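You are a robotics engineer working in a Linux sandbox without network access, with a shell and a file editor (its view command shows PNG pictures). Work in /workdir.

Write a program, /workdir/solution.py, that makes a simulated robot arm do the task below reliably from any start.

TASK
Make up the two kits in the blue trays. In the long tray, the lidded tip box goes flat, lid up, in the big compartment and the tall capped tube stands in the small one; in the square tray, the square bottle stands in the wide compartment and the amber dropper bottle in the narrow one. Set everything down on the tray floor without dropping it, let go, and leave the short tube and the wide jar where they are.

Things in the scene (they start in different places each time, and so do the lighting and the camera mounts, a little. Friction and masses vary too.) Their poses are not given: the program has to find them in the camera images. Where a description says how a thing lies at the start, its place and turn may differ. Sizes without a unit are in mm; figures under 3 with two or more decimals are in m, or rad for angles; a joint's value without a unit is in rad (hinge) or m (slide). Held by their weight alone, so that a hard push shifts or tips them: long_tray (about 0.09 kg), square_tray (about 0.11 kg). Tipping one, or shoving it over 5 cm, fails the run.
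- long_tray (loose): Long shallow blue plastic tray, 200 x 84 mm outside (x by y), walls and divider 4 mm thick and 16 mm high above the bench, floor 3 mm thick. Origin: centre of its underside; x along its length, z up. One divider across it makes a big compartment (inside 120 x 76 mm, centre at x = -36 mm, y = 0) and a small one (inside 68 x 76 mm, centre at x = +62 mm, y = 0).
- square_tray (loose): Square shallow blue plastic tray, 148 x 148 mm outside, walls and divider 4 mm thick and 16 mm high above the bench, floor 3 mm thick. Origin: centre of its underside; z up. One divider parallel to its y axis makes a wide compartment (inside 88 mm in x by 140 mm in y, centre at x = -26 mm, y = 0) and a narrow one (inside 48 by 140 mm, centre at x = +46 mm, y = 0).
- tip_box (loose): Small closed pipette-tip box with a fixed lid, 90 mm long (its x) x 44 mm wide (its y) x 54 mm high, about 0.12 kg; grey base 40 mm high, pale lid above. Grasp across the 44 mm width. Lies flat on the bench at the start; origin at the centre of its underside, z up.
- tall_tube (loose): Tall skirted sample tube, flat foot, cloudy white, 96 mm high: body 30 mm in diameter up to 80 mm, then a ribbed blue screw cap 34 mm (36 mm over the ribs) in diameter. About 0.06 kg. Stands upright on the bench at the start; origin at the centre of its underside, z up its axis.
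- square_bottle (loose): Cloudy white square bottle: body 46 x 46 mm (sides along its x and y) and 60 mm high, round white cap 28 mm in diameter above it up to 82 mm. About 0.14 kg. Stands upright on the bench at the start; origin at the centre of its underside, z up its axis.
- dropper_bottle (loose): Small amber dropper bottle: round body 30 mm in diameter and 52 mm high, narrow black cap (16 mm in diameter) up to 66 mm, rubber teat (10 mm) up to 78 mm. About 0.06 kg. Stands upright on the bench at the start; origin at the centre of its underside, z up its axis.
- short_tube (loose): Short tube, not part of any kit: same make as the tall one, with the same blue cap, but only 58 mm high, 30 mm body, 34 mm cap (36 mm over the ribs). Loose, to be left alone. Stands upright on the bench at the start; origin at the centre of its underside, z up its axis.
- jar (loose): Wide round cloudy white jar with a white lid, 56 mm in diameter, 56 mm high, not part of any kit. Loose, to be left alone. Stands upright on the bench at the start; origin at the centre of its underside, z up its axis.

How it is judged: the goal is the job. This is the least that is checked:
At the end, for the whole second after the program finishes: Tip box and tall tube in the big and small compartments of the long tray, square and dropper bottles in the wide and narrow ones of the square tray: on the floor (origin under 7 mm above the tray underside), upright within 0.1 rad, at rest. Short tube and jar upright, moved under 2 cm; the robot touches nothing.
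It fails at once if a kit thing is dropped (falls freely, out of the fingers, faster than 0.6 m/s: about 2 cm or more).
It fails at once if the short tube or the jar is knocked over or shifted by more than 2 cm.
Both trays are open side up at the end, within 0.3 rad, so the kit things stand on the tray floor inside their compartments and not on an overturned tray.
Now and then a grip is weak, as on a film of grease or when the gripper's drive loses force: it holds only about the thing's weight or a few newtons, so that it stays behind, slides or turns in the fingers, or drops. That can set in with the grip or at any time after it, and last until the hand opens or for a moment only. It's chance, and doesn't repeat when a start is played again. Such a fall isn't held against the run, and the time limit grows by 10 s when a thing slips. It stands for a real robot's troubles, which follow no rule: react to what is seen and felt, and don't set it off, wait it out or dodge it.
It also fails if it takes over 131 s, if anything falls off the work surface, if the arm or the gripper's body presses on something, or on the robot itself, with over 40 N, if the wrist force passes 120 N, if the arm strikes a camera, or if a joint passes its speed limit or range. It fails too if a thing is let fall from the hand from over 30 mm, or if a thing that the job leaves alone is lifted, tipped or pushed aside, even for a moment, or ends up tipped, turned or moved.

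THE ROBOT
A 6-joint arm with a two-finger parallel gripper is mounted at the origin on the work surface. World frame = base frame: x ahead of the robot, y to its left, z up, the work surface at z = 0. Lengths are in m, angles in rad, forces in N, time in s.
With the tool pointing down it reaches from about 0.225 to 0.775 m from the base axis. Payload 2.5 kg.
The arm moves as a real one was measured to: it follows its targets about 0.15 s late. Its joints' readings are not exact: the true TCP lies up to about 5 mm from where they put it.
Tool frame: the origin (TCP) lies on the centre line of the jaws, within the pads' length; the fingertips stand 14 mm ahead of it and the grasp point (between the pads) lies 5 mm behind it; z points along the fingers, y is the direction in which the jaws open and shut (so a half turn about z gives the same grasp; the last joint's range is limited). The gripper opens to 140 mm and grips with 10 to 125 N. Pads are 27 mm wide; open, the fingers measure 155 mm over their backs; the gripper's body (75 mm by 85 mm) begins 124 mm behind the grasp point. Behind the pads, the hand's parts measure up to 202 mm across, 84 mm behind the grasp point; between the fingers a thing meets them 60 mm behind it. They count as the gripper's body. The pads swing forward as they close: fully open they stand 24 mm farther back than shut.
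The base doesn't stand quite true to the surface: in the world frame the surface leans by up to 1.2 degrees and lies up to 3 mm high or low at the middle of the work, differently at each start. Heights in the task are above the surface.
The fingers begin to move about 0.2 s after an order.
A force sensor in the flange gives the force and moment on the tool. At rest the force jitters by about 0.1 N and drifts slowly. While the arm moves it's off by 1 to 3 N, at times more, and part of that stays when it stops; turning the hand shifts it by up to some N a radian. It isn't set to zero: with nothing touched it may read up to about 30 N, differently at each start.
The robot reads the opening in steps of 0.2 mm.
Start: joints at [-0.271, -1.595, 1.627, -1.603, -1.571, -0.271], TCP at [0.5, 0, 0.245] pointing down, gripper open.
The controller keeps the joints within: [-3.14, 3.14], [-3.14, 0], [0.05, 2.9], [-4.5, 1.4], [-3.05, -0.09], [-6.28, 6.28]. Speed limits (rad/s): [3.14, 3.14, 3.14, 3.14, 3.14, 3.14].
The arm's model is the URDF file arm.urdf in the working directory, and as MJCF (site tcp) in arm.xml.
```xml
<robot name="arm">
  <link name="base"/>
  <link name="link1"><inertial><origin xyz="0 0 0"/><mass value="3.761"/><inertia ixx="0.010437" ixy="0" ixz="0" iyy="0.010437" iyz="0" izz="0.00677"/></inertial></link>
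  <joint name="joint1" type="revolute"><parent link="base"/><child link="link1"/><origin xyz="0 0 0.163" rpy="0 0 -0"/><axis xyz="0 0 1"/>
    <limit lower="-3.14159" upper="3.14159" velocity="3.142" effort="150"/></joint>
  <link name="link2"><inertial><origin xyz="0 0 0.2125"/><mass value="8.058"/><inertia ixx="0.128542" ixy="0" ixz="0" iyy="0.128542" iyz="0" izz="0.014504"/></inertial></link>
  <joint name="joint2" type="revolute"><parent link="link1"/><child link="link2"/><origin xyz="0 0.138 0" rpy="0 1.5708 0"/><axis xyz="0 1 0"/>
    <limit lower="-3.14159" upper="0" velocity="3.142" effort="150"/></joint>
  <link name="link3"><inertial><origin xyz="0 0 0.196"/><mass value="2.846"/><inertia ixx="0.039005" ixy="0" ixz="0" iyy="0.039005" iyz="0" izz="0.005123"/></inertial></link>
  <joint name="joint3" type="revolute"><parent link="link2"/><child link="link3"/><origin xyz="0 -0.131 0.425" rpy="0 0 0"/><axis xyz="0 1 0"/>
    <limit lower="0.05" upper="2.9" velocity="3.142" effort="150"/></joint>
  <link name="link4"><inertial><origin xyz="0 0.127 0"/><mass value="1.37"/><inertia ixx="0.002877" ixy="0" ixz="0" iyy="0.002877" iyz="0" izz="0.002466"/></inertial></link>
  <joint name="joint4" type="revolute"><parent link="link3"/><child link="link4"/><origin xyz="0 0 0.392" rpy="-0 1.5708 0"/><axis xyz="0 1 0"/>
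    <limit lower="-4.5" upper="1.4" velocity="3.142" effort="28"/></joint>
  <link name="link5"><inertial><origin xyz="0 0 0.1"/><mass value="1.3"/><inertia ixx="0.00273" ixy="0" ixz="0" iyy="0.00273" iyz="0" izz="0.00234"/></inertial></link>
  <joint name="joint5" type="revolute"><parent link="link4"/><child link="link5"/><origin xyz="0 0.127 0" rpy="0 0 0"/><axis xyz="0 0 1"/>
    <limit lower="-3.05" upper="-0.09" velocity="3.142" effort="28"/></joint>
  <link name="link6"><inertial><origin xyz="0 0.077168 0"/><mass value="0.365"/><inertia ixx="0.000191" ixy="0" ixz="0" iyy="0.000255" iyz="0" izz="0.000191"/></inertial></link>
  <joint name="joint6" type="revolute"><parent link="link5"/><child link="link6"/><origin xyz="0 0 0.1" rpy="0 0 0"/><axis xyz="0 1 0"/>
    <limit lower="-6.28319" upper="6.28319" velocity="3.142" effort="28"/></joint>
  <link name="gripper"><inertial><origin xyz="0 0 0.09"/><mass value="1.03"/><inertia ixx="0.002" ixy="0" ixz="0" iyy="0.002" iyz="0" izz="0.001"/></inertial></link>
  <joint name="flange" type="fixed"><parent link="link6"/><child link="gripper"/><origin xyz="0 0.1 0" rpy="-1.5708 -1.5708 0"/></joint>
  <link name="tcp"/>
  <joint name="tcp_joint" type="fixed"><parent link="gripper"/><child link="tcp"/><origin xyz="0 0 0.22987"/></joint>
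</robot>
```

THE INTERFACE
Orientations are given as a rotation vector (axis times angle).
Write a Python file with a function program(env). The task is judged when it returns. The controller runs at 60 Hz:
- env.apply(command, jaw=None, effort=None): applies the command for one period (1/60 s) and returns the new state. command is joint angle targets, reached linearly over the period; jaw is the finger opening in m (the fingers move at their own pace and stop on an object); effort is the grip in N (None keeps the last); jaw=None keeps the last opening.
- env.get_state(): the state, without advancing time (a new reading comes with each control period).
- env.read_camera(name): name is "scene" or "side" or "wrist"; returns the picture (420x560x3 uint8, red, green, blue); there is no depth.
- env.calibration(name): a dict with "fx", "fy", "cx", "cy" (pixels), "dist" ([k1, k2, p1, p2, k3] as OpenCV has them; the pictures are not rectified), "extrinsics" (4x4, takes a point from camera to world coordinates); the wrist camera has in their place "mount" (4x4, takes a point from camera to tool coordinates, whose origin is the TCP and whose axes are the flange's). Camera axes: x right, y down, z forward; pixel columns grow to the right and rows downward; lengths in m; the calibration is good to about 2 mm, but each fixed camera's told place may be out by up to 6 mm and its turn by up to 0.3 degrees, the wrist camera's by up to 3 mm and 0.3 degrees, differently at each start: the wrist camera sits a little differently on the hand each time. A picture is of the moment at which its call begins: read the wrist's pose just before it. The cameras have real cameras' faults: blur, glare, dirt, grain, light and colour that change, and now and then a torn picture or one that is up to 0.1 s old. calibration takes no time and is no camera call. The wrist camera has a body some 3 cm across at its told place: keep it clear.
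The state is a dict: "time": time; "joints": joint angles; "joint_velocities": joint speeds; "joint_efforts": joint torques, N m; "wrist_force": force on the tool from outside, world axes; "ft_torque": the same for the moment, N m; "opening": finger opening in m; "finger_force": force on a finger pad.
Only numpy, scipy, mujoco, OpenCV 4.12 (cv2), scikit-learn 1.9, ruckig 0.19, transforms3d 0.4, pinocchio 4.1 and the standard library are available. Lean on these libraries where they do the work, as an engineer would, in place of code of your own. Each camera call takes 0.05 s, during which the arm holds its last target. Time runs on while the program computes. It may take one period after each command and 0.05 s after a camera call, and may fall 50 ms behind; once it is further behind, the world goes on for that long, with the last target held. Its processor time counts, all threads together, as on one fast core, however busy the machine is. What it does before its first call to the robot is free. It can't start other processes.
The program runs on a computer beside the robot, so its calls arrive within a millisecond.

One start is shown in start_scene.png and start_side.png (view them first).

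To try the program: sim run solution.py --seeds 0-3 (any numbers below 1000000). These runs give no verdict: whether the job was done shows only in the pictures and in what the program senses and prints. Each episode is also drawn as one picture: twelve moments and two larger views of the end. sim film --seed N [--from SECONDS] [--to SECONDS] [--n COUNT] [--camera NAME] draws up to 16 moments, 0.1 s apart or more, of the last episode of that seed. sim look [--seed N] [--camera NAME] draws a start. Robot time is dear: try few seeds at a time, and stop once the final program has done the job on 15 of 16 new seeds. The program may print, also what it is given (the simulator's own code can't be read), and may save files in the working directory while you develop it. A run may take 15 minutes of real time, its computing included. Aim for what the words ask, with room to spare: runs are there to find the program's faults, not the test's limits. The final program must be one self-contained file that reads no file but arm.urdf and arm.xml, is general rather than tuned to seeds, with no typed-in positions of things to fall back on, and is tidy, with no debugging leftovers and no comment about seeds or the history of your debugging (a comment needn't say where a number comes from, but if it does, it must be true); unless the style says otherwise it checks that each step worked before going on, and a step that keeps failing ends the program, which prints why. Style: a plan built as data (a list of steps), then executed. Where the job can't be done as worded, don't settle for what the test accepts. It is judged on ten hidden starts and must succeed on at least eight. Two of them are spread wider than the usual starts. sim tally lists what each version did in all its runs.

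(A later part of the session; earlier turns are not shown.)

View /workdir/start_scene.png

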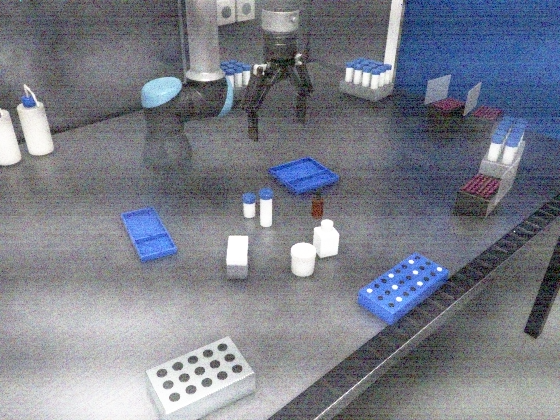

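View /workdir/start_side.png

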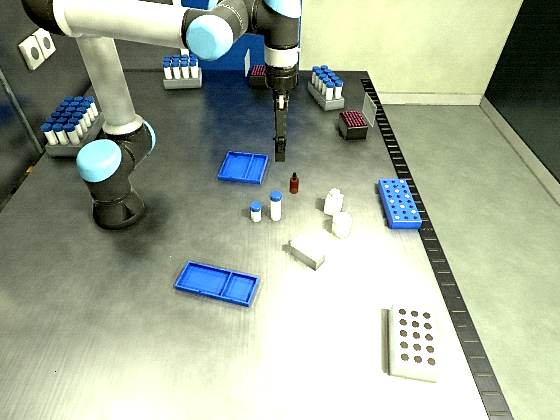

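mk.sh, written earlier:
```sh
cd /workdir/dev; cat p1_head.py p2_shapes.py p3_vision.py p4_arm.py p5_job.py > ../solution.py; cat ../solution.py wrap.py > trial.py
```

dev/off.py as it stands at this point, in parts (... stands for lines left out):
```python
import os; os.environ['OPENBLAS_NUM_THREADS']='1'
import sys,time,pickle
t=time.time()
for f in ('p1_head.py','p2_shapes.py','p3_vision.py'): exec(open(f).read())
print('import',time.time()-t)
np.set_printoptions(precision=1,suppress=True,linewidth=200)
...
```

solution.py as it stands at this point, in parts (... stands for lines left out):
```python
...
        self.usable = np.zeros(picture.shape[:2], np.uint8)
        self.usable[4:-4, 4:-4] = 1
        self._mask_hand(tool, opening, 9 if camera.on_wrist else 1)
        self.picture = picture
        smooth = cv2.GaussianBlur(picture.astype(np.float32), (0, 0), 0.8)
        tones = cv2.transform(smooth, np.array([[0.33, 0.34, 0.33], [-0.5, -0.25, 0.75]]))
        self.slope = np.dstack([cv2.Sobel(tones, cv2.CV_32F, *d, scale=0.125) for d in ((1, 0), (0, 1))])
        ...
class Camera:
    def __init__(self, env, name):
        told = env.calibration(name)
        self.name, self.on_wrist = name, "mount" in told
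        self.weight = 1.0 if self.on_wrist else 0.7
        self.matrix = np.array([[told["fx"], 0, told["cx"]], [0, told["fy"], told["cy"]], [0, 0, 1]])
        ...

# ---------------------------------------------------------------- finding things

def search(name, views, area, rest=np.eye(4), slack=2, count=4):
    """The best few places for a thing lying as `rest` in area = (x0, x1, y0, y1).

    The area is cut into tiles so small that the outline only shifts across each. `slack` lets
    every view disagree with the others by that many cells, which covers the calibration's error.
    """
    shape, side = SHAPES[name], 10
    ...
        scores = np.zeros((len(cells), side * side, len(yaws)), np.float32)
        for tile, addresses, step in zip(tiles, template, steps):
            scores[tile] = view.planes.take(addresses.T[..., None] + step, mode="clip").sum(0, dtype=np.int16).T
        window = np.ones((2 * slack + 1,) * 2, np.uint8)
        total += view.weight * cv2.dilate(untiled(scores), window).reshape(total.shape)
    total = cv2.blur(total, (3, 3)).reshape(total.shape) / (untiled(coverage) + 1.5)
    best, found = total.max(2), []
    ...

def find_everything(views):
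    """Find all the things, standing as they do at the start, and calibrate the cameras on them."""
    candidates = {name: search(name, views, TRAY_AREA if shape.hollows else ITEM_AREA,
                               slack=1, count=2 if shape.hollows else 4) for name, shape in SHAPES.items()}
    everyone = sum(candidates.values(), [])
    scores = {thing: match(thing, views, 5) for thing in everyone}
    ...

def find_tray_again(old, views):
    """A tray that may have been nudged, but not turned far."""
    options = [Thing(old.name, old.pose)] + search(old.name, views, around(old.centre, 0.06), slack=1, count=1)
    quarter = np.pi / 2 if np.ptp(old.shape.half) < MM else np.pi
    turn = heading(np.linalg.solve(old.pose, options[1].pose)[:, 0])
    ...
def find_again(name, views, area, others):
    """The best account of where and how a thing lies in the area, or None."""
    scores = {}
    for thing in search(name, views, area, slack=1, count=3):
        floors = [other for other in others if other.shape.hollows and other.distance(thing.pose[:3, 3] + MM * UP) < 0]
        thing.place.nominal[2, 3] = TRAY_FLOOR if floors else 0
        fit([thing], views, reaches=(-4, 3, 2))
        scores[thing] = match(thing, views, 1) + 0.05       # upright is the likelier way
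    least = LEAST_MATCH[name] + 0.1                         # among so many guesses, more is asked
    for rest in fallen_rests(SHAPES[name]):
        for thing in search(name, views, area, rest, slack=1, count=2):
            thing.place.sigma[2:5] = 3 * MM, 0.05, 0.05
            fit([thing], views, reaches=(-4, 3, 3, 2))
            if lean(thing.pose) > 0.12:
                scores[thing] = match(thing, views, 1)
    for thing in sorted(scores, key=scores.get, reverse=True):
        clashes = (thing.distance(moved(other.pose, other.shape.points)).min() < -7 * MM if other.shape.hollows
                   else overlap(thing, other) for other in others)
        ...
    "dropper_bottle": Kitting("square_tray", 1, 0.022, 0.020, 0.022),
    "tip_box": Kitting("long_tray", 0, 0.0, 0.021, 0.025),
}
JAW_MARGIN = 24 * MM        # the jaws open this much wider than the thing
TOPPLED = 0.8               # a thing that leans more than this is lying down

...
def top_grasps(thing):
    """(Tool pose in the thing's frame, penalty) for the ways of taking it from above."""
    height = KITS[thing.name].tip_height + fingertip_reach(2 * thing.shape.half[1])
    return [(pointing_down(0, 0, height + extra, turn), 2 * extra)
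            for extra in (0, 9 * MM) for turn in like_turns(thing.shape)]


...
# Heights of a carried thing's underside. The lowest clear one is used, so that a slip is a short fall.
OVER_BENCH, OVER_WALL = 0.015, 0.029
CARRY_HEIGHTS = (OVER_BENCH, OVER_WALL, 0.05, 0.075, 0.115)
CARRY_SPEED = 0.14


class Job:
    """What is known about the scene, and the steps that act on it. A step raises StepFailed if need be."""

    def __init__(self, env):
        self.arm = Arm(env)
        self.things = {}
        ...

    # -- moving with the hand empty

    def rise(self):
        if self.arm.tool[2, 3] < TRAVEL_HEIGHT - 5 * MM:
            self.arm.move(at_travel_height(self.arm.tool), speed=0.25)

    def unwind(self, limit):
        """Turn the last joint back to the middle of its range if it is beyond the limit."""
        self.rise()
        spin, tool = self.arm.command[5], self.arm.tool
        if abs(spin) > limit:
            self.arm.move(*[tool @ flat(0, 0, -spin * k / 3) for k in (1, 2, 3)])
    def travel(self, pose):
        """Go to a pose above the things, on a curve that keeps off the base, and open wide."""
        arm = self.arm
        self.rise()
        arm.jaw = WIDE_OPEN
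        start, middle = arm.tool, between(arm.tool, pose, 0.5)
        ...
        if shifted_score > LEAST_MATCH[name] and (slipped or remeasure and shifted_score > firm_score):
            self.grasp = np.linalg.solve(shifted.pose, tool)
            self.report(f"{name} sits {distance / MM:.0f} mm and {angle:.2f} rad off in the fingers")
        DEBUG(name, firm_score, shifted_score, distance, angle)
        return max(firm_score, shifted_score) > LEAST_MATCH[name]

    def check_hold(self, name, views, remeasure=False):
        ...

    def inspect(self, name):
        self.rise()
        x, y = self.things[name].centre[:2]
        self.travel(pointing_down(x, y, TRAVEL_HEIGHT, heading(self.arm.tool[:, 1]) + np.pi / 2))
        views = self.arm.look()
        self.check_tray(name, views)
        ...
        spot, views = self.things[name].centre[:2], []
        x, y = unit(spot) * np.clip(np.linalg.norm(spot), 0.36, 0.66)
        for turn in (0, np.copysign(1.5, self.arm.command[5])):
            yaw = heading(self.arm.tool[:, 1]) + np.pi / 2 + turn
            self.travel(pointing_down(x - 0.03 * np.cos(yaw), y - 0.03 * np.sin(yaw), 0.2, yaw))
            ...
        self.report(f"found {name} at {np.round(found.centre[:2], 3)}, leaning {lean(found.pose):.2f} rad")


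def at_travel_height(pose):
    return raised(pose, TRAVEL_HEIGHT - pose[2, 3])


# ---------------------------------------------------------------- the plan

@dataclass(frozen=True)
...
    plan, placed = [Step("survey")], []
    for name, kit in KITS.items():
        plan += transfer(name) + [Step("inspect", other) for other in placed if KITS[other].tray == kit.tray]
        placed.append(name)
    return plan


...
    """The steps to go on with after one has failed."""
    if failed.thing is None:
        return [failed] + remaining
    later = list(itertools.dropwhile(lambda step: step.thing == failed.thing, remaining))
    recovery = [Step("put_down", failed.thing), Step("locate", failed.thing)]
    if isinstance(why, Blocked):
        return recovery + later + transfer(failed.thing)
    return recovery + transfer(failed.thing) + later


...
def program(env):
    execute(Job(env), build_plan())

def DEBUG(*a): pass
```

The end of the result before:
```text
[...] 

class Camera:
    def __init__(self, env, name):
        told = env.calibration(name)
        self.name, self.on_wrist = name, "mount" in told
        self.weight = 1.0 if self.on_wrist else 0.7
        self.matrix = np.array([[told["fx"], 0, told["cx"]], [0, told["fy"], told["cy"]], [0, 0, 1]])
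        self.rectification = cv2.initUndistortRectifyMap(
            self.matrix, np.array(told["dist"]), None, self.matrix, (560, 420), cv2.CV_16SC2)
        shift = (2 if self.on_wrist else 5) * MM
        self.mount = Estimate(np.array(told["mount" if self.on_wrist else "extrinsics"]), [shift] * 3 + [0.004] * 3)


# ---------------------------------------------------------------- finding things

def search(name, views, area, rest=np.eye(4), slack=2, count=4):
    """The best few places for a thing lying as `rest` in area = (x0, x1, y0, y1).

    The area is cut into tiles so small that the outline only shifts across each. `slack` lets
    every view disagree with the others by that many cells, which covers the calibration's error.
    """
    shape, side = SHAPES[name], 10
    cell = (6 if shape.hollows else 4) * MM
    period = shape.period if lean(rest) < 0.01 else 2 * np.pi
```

```bash
cd /workdir/dev; python - <<'E'
s=open('p5_job.py').read()
s=s.replace("\ndef DEBUG(*a): pass\n","").replace("        DEBUG(name, firm_score, shifted_score, distance, angle)\n","")
s=s.replace('''    return [(pointing_down(0, 0, height + extra, turn), 2 * extra)
            for extra in (0, 9 * MM) for turn in like_turns(thing.shape)]''','''    offsets = (0, -18 * MM, 18 * MM) if thing.shape.period == np.pi else (0,)
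    return [(pointing_down(offset, 0, height + extra, turn), 2 * extra + 0.7 * abs(offset))
            for offset in offsets for extra in (0, 9 * MM) for turn in like_turns(thing.shape)]''')
s=s.replace('''

def at_travel_height(pose):
    return raised(pose, TRAVEL_HEIGHT - pose[2, 3])
''','''
    def review(self):
        """Draw back and tell whether the things to be left alone still stand where they did."""
        self.travel(pointing_down(*SURVEY_POSES[2][:3], self.hand_yaw()))
        views = self.arm.look()
        for name in LEAVE_ALONE:
            before = self.things[name].centre
            if self.refine(name, views):
                self.report(f"{name} stands {np.linalg.norm(self.things[name].centre - before) / MM:.1f} mm from where it was")
            else:
                self.report(f"{name} is not seen where it was")
''')
s=s.replace('''CARRY_SPEED = 0.14

''','''CARRY_SPEED = 0.14


def at_travel_height(pose):
    return raised(pose, TRAVEL_HEIGHT - pose[2, 3])

''')
s=s.replace("heading(self.arm.tool[:, 1]) + np.pi / 2","self.hand_yaw()")
s=s.replace('''    def rise(self):''','''    def hand_yaw(self):
        return heading(self.arm.tool[:, 1]) + np.pi / 2

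    def rise(self):''')
s=s.replace('''JAW_MARGIN = 24''','''LEAVE_ALONE = ("short_tube", "jar")
JAW_MARGIN = 24''')
s=s.replace('''        placed.append(name)
    return plan''','''        placed.append(name)
    return plan + [Step("review")]''')
s=s.replace('''    later = list(itertools.dropwhile(lambda step: step.thing == failed.thing, remaining))
''','''    *later, last = itertools.dropwhile(lambda step: step.thing == failed.thing, remaining)
''').replace('''        return recovery + later + transfer(failed.thing)
    return recovery + transfer(failed.thing) + later''','''        later = [step for step in later if step.thing != failed.thing]
        return recovery + later + transfer(failed.thing) + [last]
    return recovery + transfer(failed.thing) + later + [last]''')
s=s.replace('''        self.rise()
        x, y = self.things[name].centre[:2]''','''        x, y = self.things[name].centre[:2]''')
open('p5_job.py','w').write(s)
s=open('p3_vision.py').read()
s=s.replace("        self.picture = picture\n","")
s=s.replace("def search(name, views, area, rest=np.eye(4), slack=2, count=4):","def search(name, views, area, count, rest=np.eye(4)):")
s=s.replace('''`slack` lets
    every view disagree with the others by that many cells, which covers the calibration's error.''','''Each view may
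    disagree with the others by one cell, which allows for the calibration's error.''')
s=s.replace("        window = np.ones((2 * slack + 1,) * 2, np.uint8)\n","").replace("cv2.dilate(untiled(scores), window)","cv2.dilate(untiled(scores), None)")
s=s.replace('''search(name, views, TRAY_AREA if shape.hollows else ITEM_AREA,
                               slack=1, count=2 if shape.hollows else 4) for name, shape in SHAPES.items()}''','''search(name, views, TRAY_AREA, 2) if shape.hollows else search(name, views, ITEM_AREA, 4)
                  for name, shape in SHAPES.items()}''')
s=s.replace("area, rest, slack=1, count=2)","area, 2, rest)").replace("slack=1, count=3","3").replace("slack=1, count=1","1")
s=s.replace('''    least = LEAST_MATCH[name] + 0.1                         # among so many guesses, more is asked
''','').replace('''    for thing in sorted(scores''','''    least = LEAST_MATCH[name] + 0.1                         # among so many guesses, more is asked
    for thing in sorted(scores''')
s=s.replace("self.name, self.on_wrist = name, \"mount\" in told","self.on_wrist = \"mount\" in told")
open('p3_vision.py','w').write(s)
E
grep -n slack p*.py; sh mk.sh; awk 'length>120{print FILENAME": "FNR}' ../solution.py; sed -n '/^# -* the arm/,$p' ../solution.py | head -330
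```

```bash
cd /workdir; sed -n '/^class Job/,$p' solution.py
```

```text
../solution.py: 499
../solution.py: 1275
# ---------------------------------------------------------------- the arm

PERIOD = 1 / 60
JOINT_LIMITS = np.array([[-3.1, -3.1, 0.15, -4.4, -2.95, -6.2], [3.1, -0.05, 2.8, 1.3, -0.2, 6.2]])
JOINT_SPEED = 2.0
GRIP_EFFORT = 45.0
BUMP_FORCE = 18.0


def between(start, end, share):
    """The pose a share of the way from start to end."""
    turn = Rotation.from_matrix(end[:3, :3] @ start[:3, :3].T).as_rotvec()
    pose = frame(rotvec=share * turn) @ start
    pose[:3, 3] = start[:3, 3] + share * (end[:3, 3] - start[:3, 3])
    return pose


def separation(start, end):
    """Distance and angle between two poses."""
    cosine = (np.trace(start[:3, :3].T @ end[:3, :3]) - 1) / 2
    return np.linalg.norm(end[:3, 3] - start[:3, 3]), np.arccos(np.clip(cosine, -1, 1))


def raised(pose, height):
    return frame(UP * height) @ pose


class Arm:
    """Motion, grip and pictures, in the bench frame."""

    def __init__(self, env):
        self.env = env
        self.model = mujoco.MjModel.from_xml_path("arm.xml")
        self.data = mujoco.MjData(self.model)
        self.bench = Estimate(np.eye(4), [0, 0, 0.01, 0.015, 0.015, 0])
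        self.cameras = {name: Camera(env, name) for name in ("wrist", "scene", "side")}
        self.state = env.get_state()
        self.command, self.jaw = np.array(self.state["joints"]), WIDE_OPEN
        self.forces = [np.array(self.state["wrist_force"])]

    def _forward(self, joints):
        self.data.qpos[:] = joints
        mujoco.mj_kinematics(self.model, self.data)
        site, pose = self.data.site("tcp"), np.eye(4)
        pose[:3, :3], pose[:3, 3] = site.xmat.reshape(3, 3), site.xpos
        return pose

    def _posture_is_safe(self, joints, spare):
        """Whether the joints are in range, the wrist is above the things and the hand is off the arm."""
        tool, origins = self._forward(joints), self.data.xpos       # of the world, the links and the gripper
        elbow = origins[2] + 0.425 * self.data.xmat[2, 2::3]
        limbs = np.linspace(origins[[0, 2, 3]], [origins[1], elbow, origins[4]], 9).reshape(-1, 3)
        return (np.all((joints > JOINT_LIMITS[0] + 5 * spare) & (joints < JOINT_LIMITS[1] - 5 * spare))
                and origins[4:7, 2].min() > 0.14 + spare
                and cdist(np.linspace(origins[7], tool[:3, 3], 5), limbs).min() > 0.125 + spare)

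    def solve(self, pose, joints, spare=0.0):
        """Safe joint angles near `joints` that put the tool at the pose, or None. `spare` is extra room."""
        goal, joints, jacobian = np.linalg.solve(self.bench.pose, pose), np.array(joints), np.zeros((6, 6))
        for _ in range(30):
            now = self._forward(joints)
            error = np.r_[goal[:3, 3] - now[:3, 3], Rotation.from_matrix(goal[:3, :3] @ now[:3, :3].T).as_rotvec()]
            if np.abs(error).max() < 2e-5:
                return joints if self._posture_is_safe(joints, spare) else None
            mujoco.mj_comPos(self.model, self.data)
            mujoco.mj_jacSite(self.model, self.data, jacobian[:3], jacobian[3:], self.model.site("tcp").id)
            step = np.linalg.lstsq(jacobian, error, rcond=1e-4)[0]
            joints += step / max(1, np.abs(step).max() / 0.5)
        return None

    @property
    def tool(self):
        return self.bench.pose @ self._forward(self.state["joints"])

    @property
    def opening(self):
        return self.state["opening"]

    def force(self, samples=3):
        return np.mean(self.forces[-samples:], 0)

    def tick(self):
        self.state = self.env.apply(self.command, jaw=self.jaw, effort=GRIP_EFFORT)
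        self.forces = self.forces[-20:] + [np.array(self.state["wrist_force"])]

    def wait(self, seconds):
        for _ in range(round(seconds / PERIOD)):
            self.tick()

    def settle(self):
        for _ in range(45):
            self.tick()
            if np.abs(self.state["joints"] - self.command).max() < 6e-4:
                break

    def move(self, *poses, speed=0.5, stop=lambda: None):
        """Move the tool smoothly through the poses. Ends early with `stop()`'s answer if that is true."""
        last, knots, clock = self.bench.pose @ self._forward(self.command), [self.command], [0.0]
        for pose in poses:
            distance, angle = separation(last, pose)
            count = int(max(distance / 0.015, angle / 0.08)) + 1
            for k in range(1, count + 1):
                joints = self.solve(between(last, pose, k / count), knots[-1])
                if joints is None:
                    raise StepFailed("the move is out of the arm's reach")
                clock.append(clock[-1] + max(distance / count / speed, angle / count / JOINT_SPEED,
                                             np.abs(joints - knots[-1]).max() / JOINT_SPEED, 1e-6))
                knots.append(joints)
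            last = pose
        wish, timing = InputParameter(1), Trajectory(1)
        wish.target_position, wish.max_velocity, wish.max_acceleration, wish.max_jerk = [clock[-1]], [1], [4], [30]
        Ruckig(1).calculate(wish, timing)
        for t in np.arange(PERIOD, timing.duration + PERIOD, PERIOD):
            progress = timing.at_time(min(t, timing.duration))[0][0]
            self.command = np.array([np.interp(progress, clock, angles) for angles in np.transpose(knots)])
            self.tick()
            reason = stop()
            if reason:
                self._halt()
                return reason
        return None

    def _halt(self):
        """Draw the target back to where the lagging arm really is."""
        here = np.array(self.state["joints"])
        for _ in range(30):
            lead = here - self.command
            self.command = self.command + lead / max(1, np.abs(lead).max() / (0.5 * JOINT_SPEED * PERIOD))
            self.tick()
            if np.allclose(self.command, here):
                break
        self.settle()

    def feels(self, limit):
        """A test for the wrist force having changed by over `limit` from now."""
        rest = self.force(10)
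        return lambda: np.linalg.norm(self.force() - rest) > limit

    def lower_until_felt(self, pose):
        """Go down to the pose, or a little past it, until something is felt. Returns how far short that was."""
        if self.tool[2, 3] > pose[2, 3] + 10 * MM:
            self.move(raised(pose, 8 * MM), speed=0.035, stop=self.feels(6.0))
        self.settle()
        self.wait(0.15)
        self.move(raised(pose, -6 * MM), speed=0.012, stop=self.feels(3.0))
        self.settle()
        return self.tool[2, 3] - pose[2, 3]

    def set_jaw(self, opening):
        """Order an opening and wait until the fingers get there or stop on something."""
        self.jaw, readings = opening, []
        while len(readings) < 120 and abs(self.opening - opening) > MM:
            self.tick()
            readings.append(self.opening)
            if len(readings) > 24 and np.ptp(readings[-8:]) < 0.3 * MM:
                break

    def look(self, names=("side", "scene", "wrist")):
        """Views from the cameras named. The median of three frames is rid of a torn or old one."""
        self.settle()
        views, flange = [], self._forward(self.state["joints"])
        for name in names:
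            camera = self.cameras[name]
            a, b, c = (self.env.read_camera(name) for _ in range(3))
            picture = np.maximum(np.minimum(a, b), np.minimum(np.maximum(a, b), c))
            carrier = [flange, Estimate(np.eye(4), [0.7 * MM] * 3 + [0.001] * 3)] if camera.on_wrist else []
            views.append(View(camera, picture, [self.bench, *carrier, camera.mount], self.tool, self.opening))
        return views


# ---------------------------------------------------------------- choosing grasps and routes

@dataclass(frozen=True)
class Kitting:
    """Where a thing belongs and how it is held. Lengths in m."""
    tray: str
    compartment: int
    along: float            # its place along the tray's y axis
    tip_height: float       # of the fingertips above its underside, when it is taken from above
    tip_station: float      # the same, when it is taken lying down


KITS = {                    # tallest first, which leaves the hand more room for the rest
    "tall_tube": Kitting("long_tray", 1, 0.0, 0.052, 0.042),
    "square_bottle": Kitting("square_tray", 0, -0.022, 0.023, 0.026),
    "dropper_bottle": Kitting("square_tray", 1, 0.022, 0.020, 0.022),
    "tip_box": Kitting("long_tray", 0, 0.0, 0.021, 0.025),
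}
LEAVE_ALONE = ("short_tube", "jar")
JAW_MARGIN = 24 * MM        # the jaws open this much wider than the thing
TOPPLED = 0.8               # a thing that leans more than this is lying down


def hand_points(opening):
    """Points all over the hand, the wrist camera and the wrist, in the tool frame."""
    shares, points = np.linspace(0, 1, 7)[:, None, None], []
    for corners in hand_blocks(opening):
        ends = [np.vstack([end, (end[:2] + end[2:]) / 2]) for end in (corners[:4], corners[4:])]
        points.append((ends[0] * shares + ends[1] * (1 - shares)).reshape(-1, 3))
    ring = np.array([[np.cos(a), np.sin(a), 0] for a in np.arange(8) * np.pi / 4])
    points += [0.025 * ring + (0.08, 0.016, -0.2), 0.045 * ring - 0.2 * UP, 0.065 * ring - 0.28 * UP]
    return np.vstack(points)


def clearance(points, obstacles):
    """The least gap between any obstacle and each set of points."""
    return np.min([thing.distance(points).min(-1) for thing in obstacles], 0)


def width_between_jaws(shape, grasp):
    """`grasp` is the tool's pose in the thing's frame."""
    return 2 * (shape.radius if shape.period == 0 else np.abs(grasp[:2, 1]) @ shape.half)


def like_turns(shape):
    """Turns about z that leave the shape looking the same."""
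    return np.arange(0, 2 * np.pi - 0.01, shape.period or np.pi / 12)


def stood_up(pose, pivot):
    """The pose, turned upright the shortest way about a point of its own."""
    turned = frame(rotvec=unit(np.cross(pose[:3, 2], UP)) * lean(pose)) @ pose
    turned[:3, 3] += moved(pose, pivot) - moved(turned, pivot)
    return turned


def grounded(pose, shape):
    """The pose, shifted up or down so that the shape just touches the bench."""
    return raised(pose, -moved(pose, shape.points)[:, 2].min())


def top_grasps(thing):
    """(Tool pose in the thing's frame, penalty) for the ways of taking it from above."""
    height = KITS[thing.name].tip_height + fingertip_reach(2 * thing.shape.half[1])
    offsets = (0, -18 * MM, 18 * MM) if thing.shape.period == np.pi else (0,)
    return [(pointing_down(offset, 0, height + extra, turn), 2 * extra + 0.7 * abs(offset))
            for offset in offsets for extra in (0, 9 * MM) for turn in like_turns(thing.shape)]


def righting_grasps(thing):
    """The same for a lying thing: slanting in from its top end, so that a quarter turn stands it up."""
    shape, up, grasps = thing.shape, thing.pose[2, :3] * (1, 1, 0), []
    up = unit(up if shape.period == 0 else up * (np.abs(up) == np.abs(up).max()))
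    depth = shape.half @ np.abs(up[:2]) if shape.period else shape.parts[0].half[0]
    for slant, side, extra in itertools.product(np.radians([15, 25, 35, 45, 55, 65]), (1, -1), (0, 4 * MM)):
        fingers, jaws = -UP * np.sin(slant) - up * np.cos(slant), side * np.cross(UP, up)
        tip_level = max(4 * MM + PAD_HALF_WIDTH * np.sin(slant) - depth, -8 * MM) + extra
        grasp = np.eye(4)
        grasp[:3, :3] = np.c_[np.cross(jaws, fingers), jaws, fingers]
        grasp[:3, 3] = (UP * KITS[thing.name].tip_station + up * tip_level
                        - fingers * fingertip_reach(width_between_jaws(shape, grasp)))
        grasps.append((grasp, 2 * extra + 0.015 * abs(slant - 0.7)))
    return grasps


def find_route(start, goal, radius, obstacles):
    """A smooth way over the bench that keeps away from things, and the room at each point of it."""
    cell = 8 * MM
    xs, ys = np.arange(0.1, 0.85, cell), np.arange(-0.62, 0.62, cell)
    grid = np.stack(np.meshgrid(xs, ys, indexing="ij"), -1)
    reach = np.linalg.norm(grid, axis=2)
    room, cost = np.full(reach.shape, 0.1), 1 + 30.0 * ((reach < 0.28) | (reach > 0.76) | (grid[..., 0] > 0.75))
    for thing in obstacles:
        level = MM if thing.shape.hollows else thing.centre[2]
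        near = np.linalg.norm(grid - thing.centre[:2], axis=2) < 0.2
        gap = thing.distance(np.c_[grid[near], np.full(near.sum(), level)]) - radius
        if thing.shape.hollows:
            cost[near] += 1.5 * (gap < 0)
        else:
            room[near] = np.minimum(room[near], gap)
    cost = (cost + 20 * np.clip(1 - room / 0.04, 0, None) ** 3).ravel()
    index = np.arange(cost.size).reshape(room.shape)
    links = [(index[:-1], index[1:], 1), (index[:, :-1], index[:, 1:], 1),
             (index[:-1, :-1], index[1:, 1:], np.sqrt(2)), (index[:-1, 1:], index[1:, :-1], np.sqrt(2))]
    graph = sum(sparse.csr_matrix((length * (cost[a.ravel()] + cost[b.ravel()]), (a.ravel(), b.ravel())),
                                  shape=(cost.size,) * 2) for a, b, length in links)
    first, last = (np.linalg.norm(grid - end, axis=2).argmin() for end in (start, goal))
    before, nodes = dijkstra(graph, directed=False, indices=last, return_predecessors=True)[1], [first]
    while nodes[-1] != last:
        nodes.append(before[nodes[-1]])
    points = np.vstack([[start] * 6, grid.reshape(-1, 2)[nodes], [goal] * 6])
    points = np.vstack([ndimage.gaussian_filter1d(points, 2, axis=0, mode="nearest")[2::2], goal])
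    return points, ndimage.map_coordinates(room, ((points - (xs[0], ys[0])) / cell).T, order=1, mode="nearest")


# ---------------------------------------------------------------- the steps

SURVEY_POSES = [(0.52, -0.06, 0.24, -1.4), (0.50, -0.27, 0.30, -0.6), (0.56, 0.0, 0.33, 0.0),
                (0.50, 0.27, 0.30, 0.6), (0.52, 0.06, 0.24, 1.4)]       # the tool's x, y, z and yaw
TRAVEL_HEIGHT = 0.16        # of the TCP, with the hand empty
# Heights of a carried thing's underside. The lowest clear one is used, so that a slip is a short fall.
OVER_BENCH, OVER_WALL = 0.015, 0.029
CARRY_HEIGHTS = (OVER_BENCH, OVER_WALL, 0.05, 0.075, 0.115)
CARRY_SPEED = 0.14


def at_travel_height(pose):
    return raised(pose, TRAVEL_HEIGHT - pose[2, 3])


class Job:
    """What is known about the scene, and the steps that act on it. A step raises StepFailed if need be."""

    def __init__(self, env):
        self.arm = Arm(env)
        self.things = {}
        self.surveys = 0
        self.grasp = None           # the tool's pose in the frame of the thing being taken
        self.opening = WIDE_OPEN    # at which the jaws go down round it
        self.width = None           # the jaws' opening on it, while it is held
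        self.limping = False        # its grip is known to be weak, with no place to put it down
        self.turn = 0.0             # its turn in the tray
        self.hard_to_see = set()    # things that the cameras have missed in the hand

    def report(self, text):
        print(f"{self.arm.state['time']:6.1f} s  {text}")

    # -- knowledge

    def others(self, name):
        return [thing for thing in self.things.values() if thing.name != name]

    def slot(self, name):
        kit = KITS[name]
        its_tray = self.things[kit.tray]
        return its_tray.pose @ flat(its_tray.shape.hollows[kit.compartment].centre[0], kit.along, z=TRAY_FLOOR)

    def is_home(self, name):
        """Whether it was last seen standing on the floor of its compartment."""
        thing, its_tray = self.things[name], self.things[KITS[name].tray]
```

```text
class Job:
    """What is known about the scene, and the steps that act on it. A step raises StepFailed if need be."""

    def __init__(self, env):
        self.arm = Arm(env)
        self.things = {}
        self.surveys = 0
        self.grasp = None           # the tool's pose in the frame of the thing being taken
        self.opening = WIDE_OPEN    # at which the jaws go down round it
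        self.width = None           # the jaws' opening on it, while it is held
        self.limping = False        # its grip is known to be weak, with no place to put it down
        self.turn = 0.0             # its turn in the tray
        self.hard_to_see = set()    # things that the cameras have missed in the hand

    def report(self, text):
        print(f"{self.arm.state['time']:6.1f} s  {text}")

    # -- knowledge

    def others(self, name):
        return [thing for thing in self.things.values() if thing.name != name]

    def slot(self, name):
        kit = KITS[name]
        its_tray = self.things[kit.tray]
        return its_tray.pose @ flat(its_tray.shape.hollows[kit.compartment].centre[0], kit.along, z=TRAY_FLOOR)

    def is_home(self, name):
        """Whether it was last seen standing on the floor of its compartment."""
        thing, its_tray = self.things[name], self.things[KITS[name].tray]
        foot = thing.shape.points[thing.shape.points[:, 2] < MM]
        foot = moved(np.linalg.solve(its_tray.pose, thing.pose), foot) + 5 * MM * UP
        return lean(thing.pose) < 0.1 and its_tray.shape.hollows[KITS[name].compartment].distance(foot).max() < 2 * MM

    def refine(self, name, views, reach=6):
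        """Fit a thing again near its last pose; the new pose is kept if the views bear it out."""
        old = self.things[name]
        thing = Thing(name, old.place.pose, old.rest, list(old.place.sigma))
        thing.place.sigma[:2] = reach * MM / 2
        fit([thing], views, reaches=(-reach, 3, 2))
        seen = match(thing, views, 1) > LEAST_MATCH[name]
        if seen:
            self.things[name] = thing
        return seen

    def check_tray(self, name, views):
        if not any(self.refine(KITS[name].tray, views, reach) for reach in (6, 30)):
            raise StepFailed("its tray is not where it was last seen")

    def best_pose(self, name, options, opening):
        """The index of the reachable option with the most room for the hand, or None.

        An option is (tool pose, penalty, further poses that must be within reach).
        """
        arm, others = self.arm, self.others(name)
        hand = hand_points(opening)
        hands = np.array([moved(option[0], hand) for option in options])
        room = clearance(hands, [thing for thing in others if not thing.shape.hollows])
        low = np.minimum(clearance(hands, [thing for thing in others if thing.shape.hollows]), hands[..., 2].min(1))
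        merit = np.minimum(room, 0.025) + np.minimum(low, 3 * MM) - [
            penalty + 1.5 * MM * separation(arm.tool, pose)[1] for pose, penalty, _ in options]
        for k in np.argsort(-merit):
            pose, _, further = options[k]
            joints = arm.solve(pose, arm.command, 0.02) if room[k] > 2 * MM and low[k] > MM else None
            if joints is not None and abs(joints[5]) < 5 and all(
                    arm.solve(other, joints, 0.01) is not None for other in (at_travel_height(pose), *further)):
                return k
        return None

    # -- moving with the hand empty

    def hand_yaw(self):
        return heading(self.arm.tool[:, 1]) + np.pi / 2

    def rise(self):
        if self.arm.tool[2, 3] < TRAVEL_HEIGHT - 5 * MM:
            self.arm.move(at_travel_height(self.arm.tool), speed=0.25)

    def unwind(self, limit):
        """Turn the last joint back to the middle of its range if it is beyond the limit."""
        self.rise()
        spin, tool = self.arm.command[5], self.arm.tool
        if abs(spin) > limit:
            self.arm.move(*[tool @ flat(0, 0, -spin * k / 3) for k in (1, 2, 3)])

    def travel(self, pose):
        """Go to a pose above the things, on a curve that keeps off the base, and open wide."""
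        arm = self.arm
        self.rise()
        arm.jaw = WIDE_OPEN
        start, middle = arm.tool, between(arm.tool, pose, 0.5)
        middle[:2, 3] = unit(middle[:2, 3]) * np.mean([np.hypot(*end[:2, 3]) for end in (start, pose)])
        arm.move(*[between(between(start, middle, s), between(middle, pose, s), s) for s in np.arange(1, 9) / 8])
        arm.set_jaw(WIDE_OPEN)

    def tour(self):
        """Views of the whole work area; the fixed cameras are read while the arm is on their far side."""
        self.unwind(1.5)
        views, twist = [], 0.3 * (self.surveys % 3)
        self.surveys += 1
        for x, y, z, yaw in SURVEY_POSES:
            self.travel(pointing_down(x, y, z, yaw + twist))
            views += self.arm.look() if y > 0.2 else self.arm.look(["wrist"])
        return views

    # -- moving with a thing in the hand

    def held_pose(self):
        return self.arm.tool @ np.linalg.inv(self.grasp)

    def grip_lost(self):
        return self.arm.opening < self.width - 4 * MM

    def measure_hold(self, name, views, remeasure=False):
        """Look whether the thing has slid or turned in the fingers, and if so correct the grasp.

        With `remeasure` even a small difference is taken over. Returns whether it was seen at all.
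        """
        tool, rest = self.arm.tool, np.linalg.inv(self.grasp)
        firm = Thing(name, tool, rest, [MM, MM, MM, 0.003, 0.005, 0.003])
        options = [Thing(name, raised(tool, -down) @ frame((aside, 0, 0), (0, turn, 0)), rest,
                         [4 * MM, 1.5 * MM, 4 * MM, 0.005, 0.05, 0.005])
                   for down in np.arange(0, 37, 6) * MM for aside in np.array([0, -8, 8, -16, 16]) * MM
                   for turn in (0, -0.2, 0.2)]
        options = sorted(options, key=lambda option: match(option, views, 3))[-3:]
        for thing in (firm, *options):
            fit([thing], views, reaches=(-3, 3, 2))
        shifted = max(options, key=lambda option: match(option, views, 1))
        firm_score, shifted_score = match(firm, views, 1), match(shifted, views, 1)
        distance, angle = separation(firm.pose, shifted.pose)
        slipped = (distance > 5 * MM or angle > 0.08) and shifted_score > firm_score + 0.04
        if shifted_score > LEAST_MATCH[name] and (slipped or remeasure and shifted_score > firm_score):
            self.grasp = np.linalg.solve(shifted.pose, tool)
            self.report(f"{name} sits {distance / MM:.0f} mm and {angle:.2f} rad off in the fingers")
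        return max(firm_score, shifted_score) > LEAST_MATCH[name]

    def check_hold(self, name, views, remeasure=False):
        if self.grip_lost():
            raise StepFailed("it slipped out of the fingers")
        if not self.measure_hold(name, views, remeasure) and name not in self.hard_to_see:
            self.hard_to_see.add(name)      # next time the fingers' word is taken for it
            raise StepFailed("it is not seen between the fingers")
        if moved(self.held_pose(), SHAPES[name].points)[:, 2].min() < 7 * MM:
            raise StepFailed("it slid down in the fingers")

    def move_held(self, name, poses, clear_below, bump=BUMP_FORCE):
        """Move the held thing through poses of its own, watching the grip.

        A weak grip fails the step where the thing can be put down; elsewhere the move goes on
        if the thing is seen still to hang in the fingers.
        """
        arm, bumped = self.arm, self.arm.feels(bump)
        weak = "the grip went weak"

        def trouble():
            if self.grip_lost():
                return "it slipped out of the fingers"
            if arm.state["finger_force"] < 0.6 * GRIP_EFFORT and (clear_below or not self.limping):
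                return weak
            return "it bumped into something" if bumped() else None

        while reason := arm.move(*[pose @ self.grasp for pose in poses], speed=CARRY_SPEED, stop=trouble):
            if reason != weak or clear_below:
                raise StepFailed(reason)
            self.report(f"{name}: {weak} with no clear bench below")
            self.limping = True
            self.check_hold(name, arm.look())
            gaps = [np.dot(separation(self.held_pose(), pose), (1, 0.05)) for pose in poses]
            poses = poses[min(np.argmin(gaps) + 1, len(poses) - 1):]

    def convey(self, name, poses, last_height):
        """Take the held thing through poses on the bench, each stretch raised just enough to be clear."""
        shape = SHAPES[name]
        poses = [grounded(pose, shape) for pose in poses]
        load = np.vstack([shape.points[::2], moved(self.grasp, hand_points(self.width))])
        swept = np.array([moved(pose, load) for pose in poses])
        needed = np.full(len(poses), CARRY_HEIGHTS[-1])
        for height in CARRY_HEIGHTS[-2::-1]:
            needed[clearance(swept + height * UP, self.others(name)) > 7 * MM] = height
        needed[-1] = max(needed[-1], last_height)
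        needed = ndimage.grey_closing(ndimage.maximum_filter1d(needed, 3), 9, mode="nearest")
        heights = np.maximum(needed[:-1], needed[1:])
        before = moved(self.held_pose(), shape.points)[:, 2].min()
        for height, stretch in itertools.groupby(range(len(heights)), key=heights.item):
            stretch = list(stretch)
            if abs(height - before) > 3 * MM:
                self.move_held(name, [raised(poses[stretch[0]], height)], min(height, before) < 0.02)
            if height > before + 3 * MM:
                self.check_hold(name, self.arm.look())
            self.move_held(name, [raised(poses[k + 1], height) for k in stretch], height == OVER_BENCH)
            before = height

    def let_go(self):
        opening = min(self.width + JAW_MARGIN, max(self.opening, self.width + 10 * MM), WIDE_OPEN)
        self.arm.set_jaw(opening)
        self.width, self.limping = None, False
        if self.arm.opening < opening - 5 * MM:
            raise StepFailed("the jaws did not open")

    # -- the plan's steps

    def survey(self):
        views = self.tour()
        self.things = find_everything(views)
        unseen = [name for name, thing in self.things.items() if match(thing, views) < LEAST_MATCH[name]]
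        if unseen:
            raise StepFailed("could not find " + ", ".join(unseen))

    def approach(self, name):
        """Choose a grasp, hover over the thing and measure it from there."""
        self.unwind(3.0)
        thing = self.things[name]
        lying = lean(thing.pose) > TOPPLED
        grasps = righting_grasps(thing) if lying else top_grasps(thing)
        upright = raised(stood_up(thing.pose, thing.shape.centre), 0.08)
        options = [(thing.pose @ grasp, penalty, [upright @ grasp] if lying else []) for grasp, penalty in grasps]
        for margin in (JAW_MARGIN, JAW_MARGIN / 2):
            self.opening = width_between_jaws(thing.shape, grasps[0][0]) + margin
            k = self.best_pose(name, options, self.opening)
            if k is not None:
                break
        else:
            raise Blocked("no grasp is clear and within reach")
        self.grasp = grasps[k][0]
        self.travel(at_travel_height(options[k][0]))
        if not self.refine(name, self.arm.look()):
            raise StepFailed("it is not where it was last seen")

    def take(self, name):
        arm, thing = self.arm, self.things[name]
        tool = thing.pose @ self.grasp
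        tip_height = moved(tool, hand_points(self.opening))[:, 2].min()
        grazing = tip_height < 10 * MM
        arm.set_jaw(self.opening)
        if arm.move(raised(tool, 10 * MM * grazing), speed=0.15, stop=arm.feels(BUMP_FORCE / 2)):
            raise StepFailed("the hand met something on the way down")
        if grazing:     # too close to the bench to trust the cameras: feel for it, then back off
            arm.settle()
            short = arm.lower_until_felt(raised(tool, -tip_height))
            arm.move(raised(tool, short), speed=0.05)
        arm.settle()
        arm.set_jaw(0.0)
        self.width = arm.opening
        if not -11 * MM < self.width - width_between_jaws(thing.shape, self.grasp) < 6 * MM:
            raise StepFailed(f"the jaws closed to {self.width / MM:.0f} mm")

    def lift(self, name):
        """Closing may press the thing on the bench, so the force's change on lifting is no bump."""
        self.move_held(name, [raised(self.held_pose(), OVER_BENCH)], clear_below=True, bump=np.inf)
        self.check_hold(name, self.arm.look())

    def straighten(self, name):
        """Turn a thing that was taken lying or leaning upright."""
        start = self.held_pose()
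        if lean(start) > 0.1:
            upright = stood_up(start, SHAPES[name].centre)
            self.convey(name, [between(start, upright, share) for share in np.linspace(0, 1, 9)], OVER_BENCH)
            self.check_hold(name, self.arm.look(), remeasure=True)

    def carry(self, name):
        """Bring the thing over its slot, round the other things."""
        shape, slot = SHAPES[name], self.slot(name)
        turns = like_turns(shape)
        tools = [slot @ flat(0, 0, turn) @ self.grasp for turn in turns]
        k = self.best_pose(name, [(tool, 0, []) for tool in tools], self.width + JAW_MARGIN)
        if k is None:
            raise Blocked("there is no room to set it down")
        self.turn, self.opening = turns[k], self.width + JAW_MARGIN
        start, goal = self.held_pose(), slot @ flat(0, 0, self.turn)
        radius = max(shape.radius, np.hypot(self.width / 2 + PAD_THICKNESS, PAD_HALF_WIDTH))
        points, room = find_route(start[:2, 3], goal[:2, 3], radius, self.others(name))
        turning = np.cumsum(np.linalg.norm(np.diff(points, axis=0), axis=1) * np.clip(room[1:], MM, 0.02) + 1e-9)
        route = [start] + [between(start, goal, share) for share in turning / turning[-1]]
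        for pose, point in zip(route[1:], points[1:]):
            pose[:2, 3] = point
        self.convey(name, route, OVER_WALL)

    def set_down(self, name):
        """Line the thing up with the tray as seen from here, lower it on to the floor and let go."""
        for _ in range(2):
            views = self.arm.look()
            self.check_hold(name, views)
            self.check_tray(name, views)
            goal = self.slot(name) @ flat(0, 0, self.turn)
            above = raised(goal, OVER_WALL - TRAY_FLOOR)
            self.move_held(name, [above], clear_below=True)
            if self.arm.lower_until_felt(goal @ self.grasp) < 9.5 * MM:
                self.let_go()
                self.things[name] = Thing(name, goal)
                return
            self.move_held(name, [above], clear_below=True)
        raise StepFailed("it does not go down to the tray's floor")

    def inspect(self, name):
        x, y = self.things[name].centre[:2]
        self.travel(pointing_down(x, y, TRAVEL_HEIGHT, self.hand_yaw()))
        views = self.arm.look()
        self.check_tray(name, views)
        if not (self.refine(name, views, reach=10) and self.is_home(name)):
            raise StepFailed("it is not seen standing in its compartment")
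        self.report(f"{name} stands in its compartment")

    def put_down(self, name):
        """Empty the hand: whatever is still between the fingers is lowered until it rests, then let go."""
        if self.width is None:
            return
        shape, pose = SHAPES[name], self.held_pose()
        if self.arm.opening > 5 * MM:
            self.measure_hold(name, self.arm.look())
            pose = self.held_pose()
            if 0.1 < lean(pose) < TOPPLED:
                pose = stood_up(pose, np.zeros(3))
                self.arm.move(pose @ self.grasp, speed=0.05, stop=self.arm.feels(6.0))
            self.arm.lower_until_felt(grounded(pose, shape) @ self.grasp)
        self.things[name] = Thing(name, grounded(pose, shape))
        self.let_go()

    def locate(self, name):
        """Find a thing however it lies: near where it was last known to be, or else anywhere."""
        self.unwind(3.0)
        spot, views = self.things[name].centre[:2], []
        x, y = unit(spot) * np.clip(np.linalg.norm(spot), 0.36, 0.66)
        for turn in (0, np.copysign(1.5, self.arm.command[5])):
            yaw = self.hand_yaw() + turn
            self.travel(pointing_down(x - 0.03 * np.cos(yaw), y - 0.03 * np.sin(yaw), 0.2, yaw))
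            views += self.arm.look() if turn else self.arm.look(["wrist"])
        for old in self.others(name):
            if old.shape.hollows and np.linalg.norm(old.centre[:2] - spot) < 0.2:
                self.things[old.name] = find_tray_again(old, views)
        found = (find_again(name, views, around(spot, 0.12), self.others(name))
                 or find_again(name, self.tour(), (*ITEM_AREA[:2], *TRAY_AREA[2:]), self.others(name)))
        if found is None:
            raise StepFailed("it is nowhere to be seen")
        self.things[name] = found
        self.report(f"found {name} at {np.round(found.centre[:2], 3)}, leaning {lean(found.pose):.2f} rad")

    def review(self):
        """Draw back and tell whether the things to be left alone still stand where they did."""
        self.travel(pointing_down(*SURVEY_POSES[2][:3], self.hand_yaw()))
        views = self.arm.look()
        for name in LEAVE_ALONE:
            before = self.things[name].centre
            if self.refine(name, views):
                self.report(f"{name} stands {np.linalg.norm(self.things[name].centre - before) / MM:.1f} mm from where it was")
            else:
                self.report(f"{name} is not seen where it was")


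# ---------------------------------------------------------------- the plan

@dataclass(frozen=True)
class Step:
    action: str                 # a method of Job
    thing: str | None = None
    unless_home: bool = False   # left out if the thing is already where it belongs


MAX_FAILURES = 5                # per thing


def transfer(name):
    actions = ("approach", "take", "lift", "straighten", "carry", "set_down", "inspect")
    return [Step(action, name, unless_home=action != "inspect") for action in actions]


def build_plan():
    """Survey, then move each thing; after that, look again at what was already in the same tray."""
    plan, placed = [Step("survey")], []
    for name, kit in KITS.items():
        plan += transfer(name) + [Step("inspect", other) for other in placed if KITS[other].tray == kit.tray]
        placed.append(name)
    return plan + [Step("review")]


def replan(failed, remaining, why):
    """The steps to go on with after one has failed."""
    if failed.thing is None:
        return [failed] + remaining
    *later, last = itertools.dropwhile(lambda step: step.thing == failed.thing, remaining)
    recovery = [Step("put_down", failed.thing), Step("locate", failed.thing)]
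    if isinstance(why, Blocked):
        later = [step for step in later if step.thing != failed.thing]
        return recovery + later + transfer(failed.thing) + [last]
    return recovery + transfer(failed.thing) + later + [last]


def execute(job, plan):
    remaining, failures = list(plan), Counter()
    while remaining:
        step = remaining.pop(0)
        if step.unless_home and job.is_home(step.thing):
            continue
        try:
            getattr(job, step.action)(*([step.thing] if step.thing else []))
        except StepFailed as why:
            job.report(f"{step.action} {step.thing or ''} failed: {why}")
            failures[step.thing] += 1
            if failures[step.thing] >= MAX_FAILURES:
                job.report(f"giving up after {MAX_FAILURES} failures, the last because {why}")
                return
            remaining = replan(step, remaining, why)
    job.report("both kits are made up")


def program(env):
    execute(Job(env), build_plan())
```

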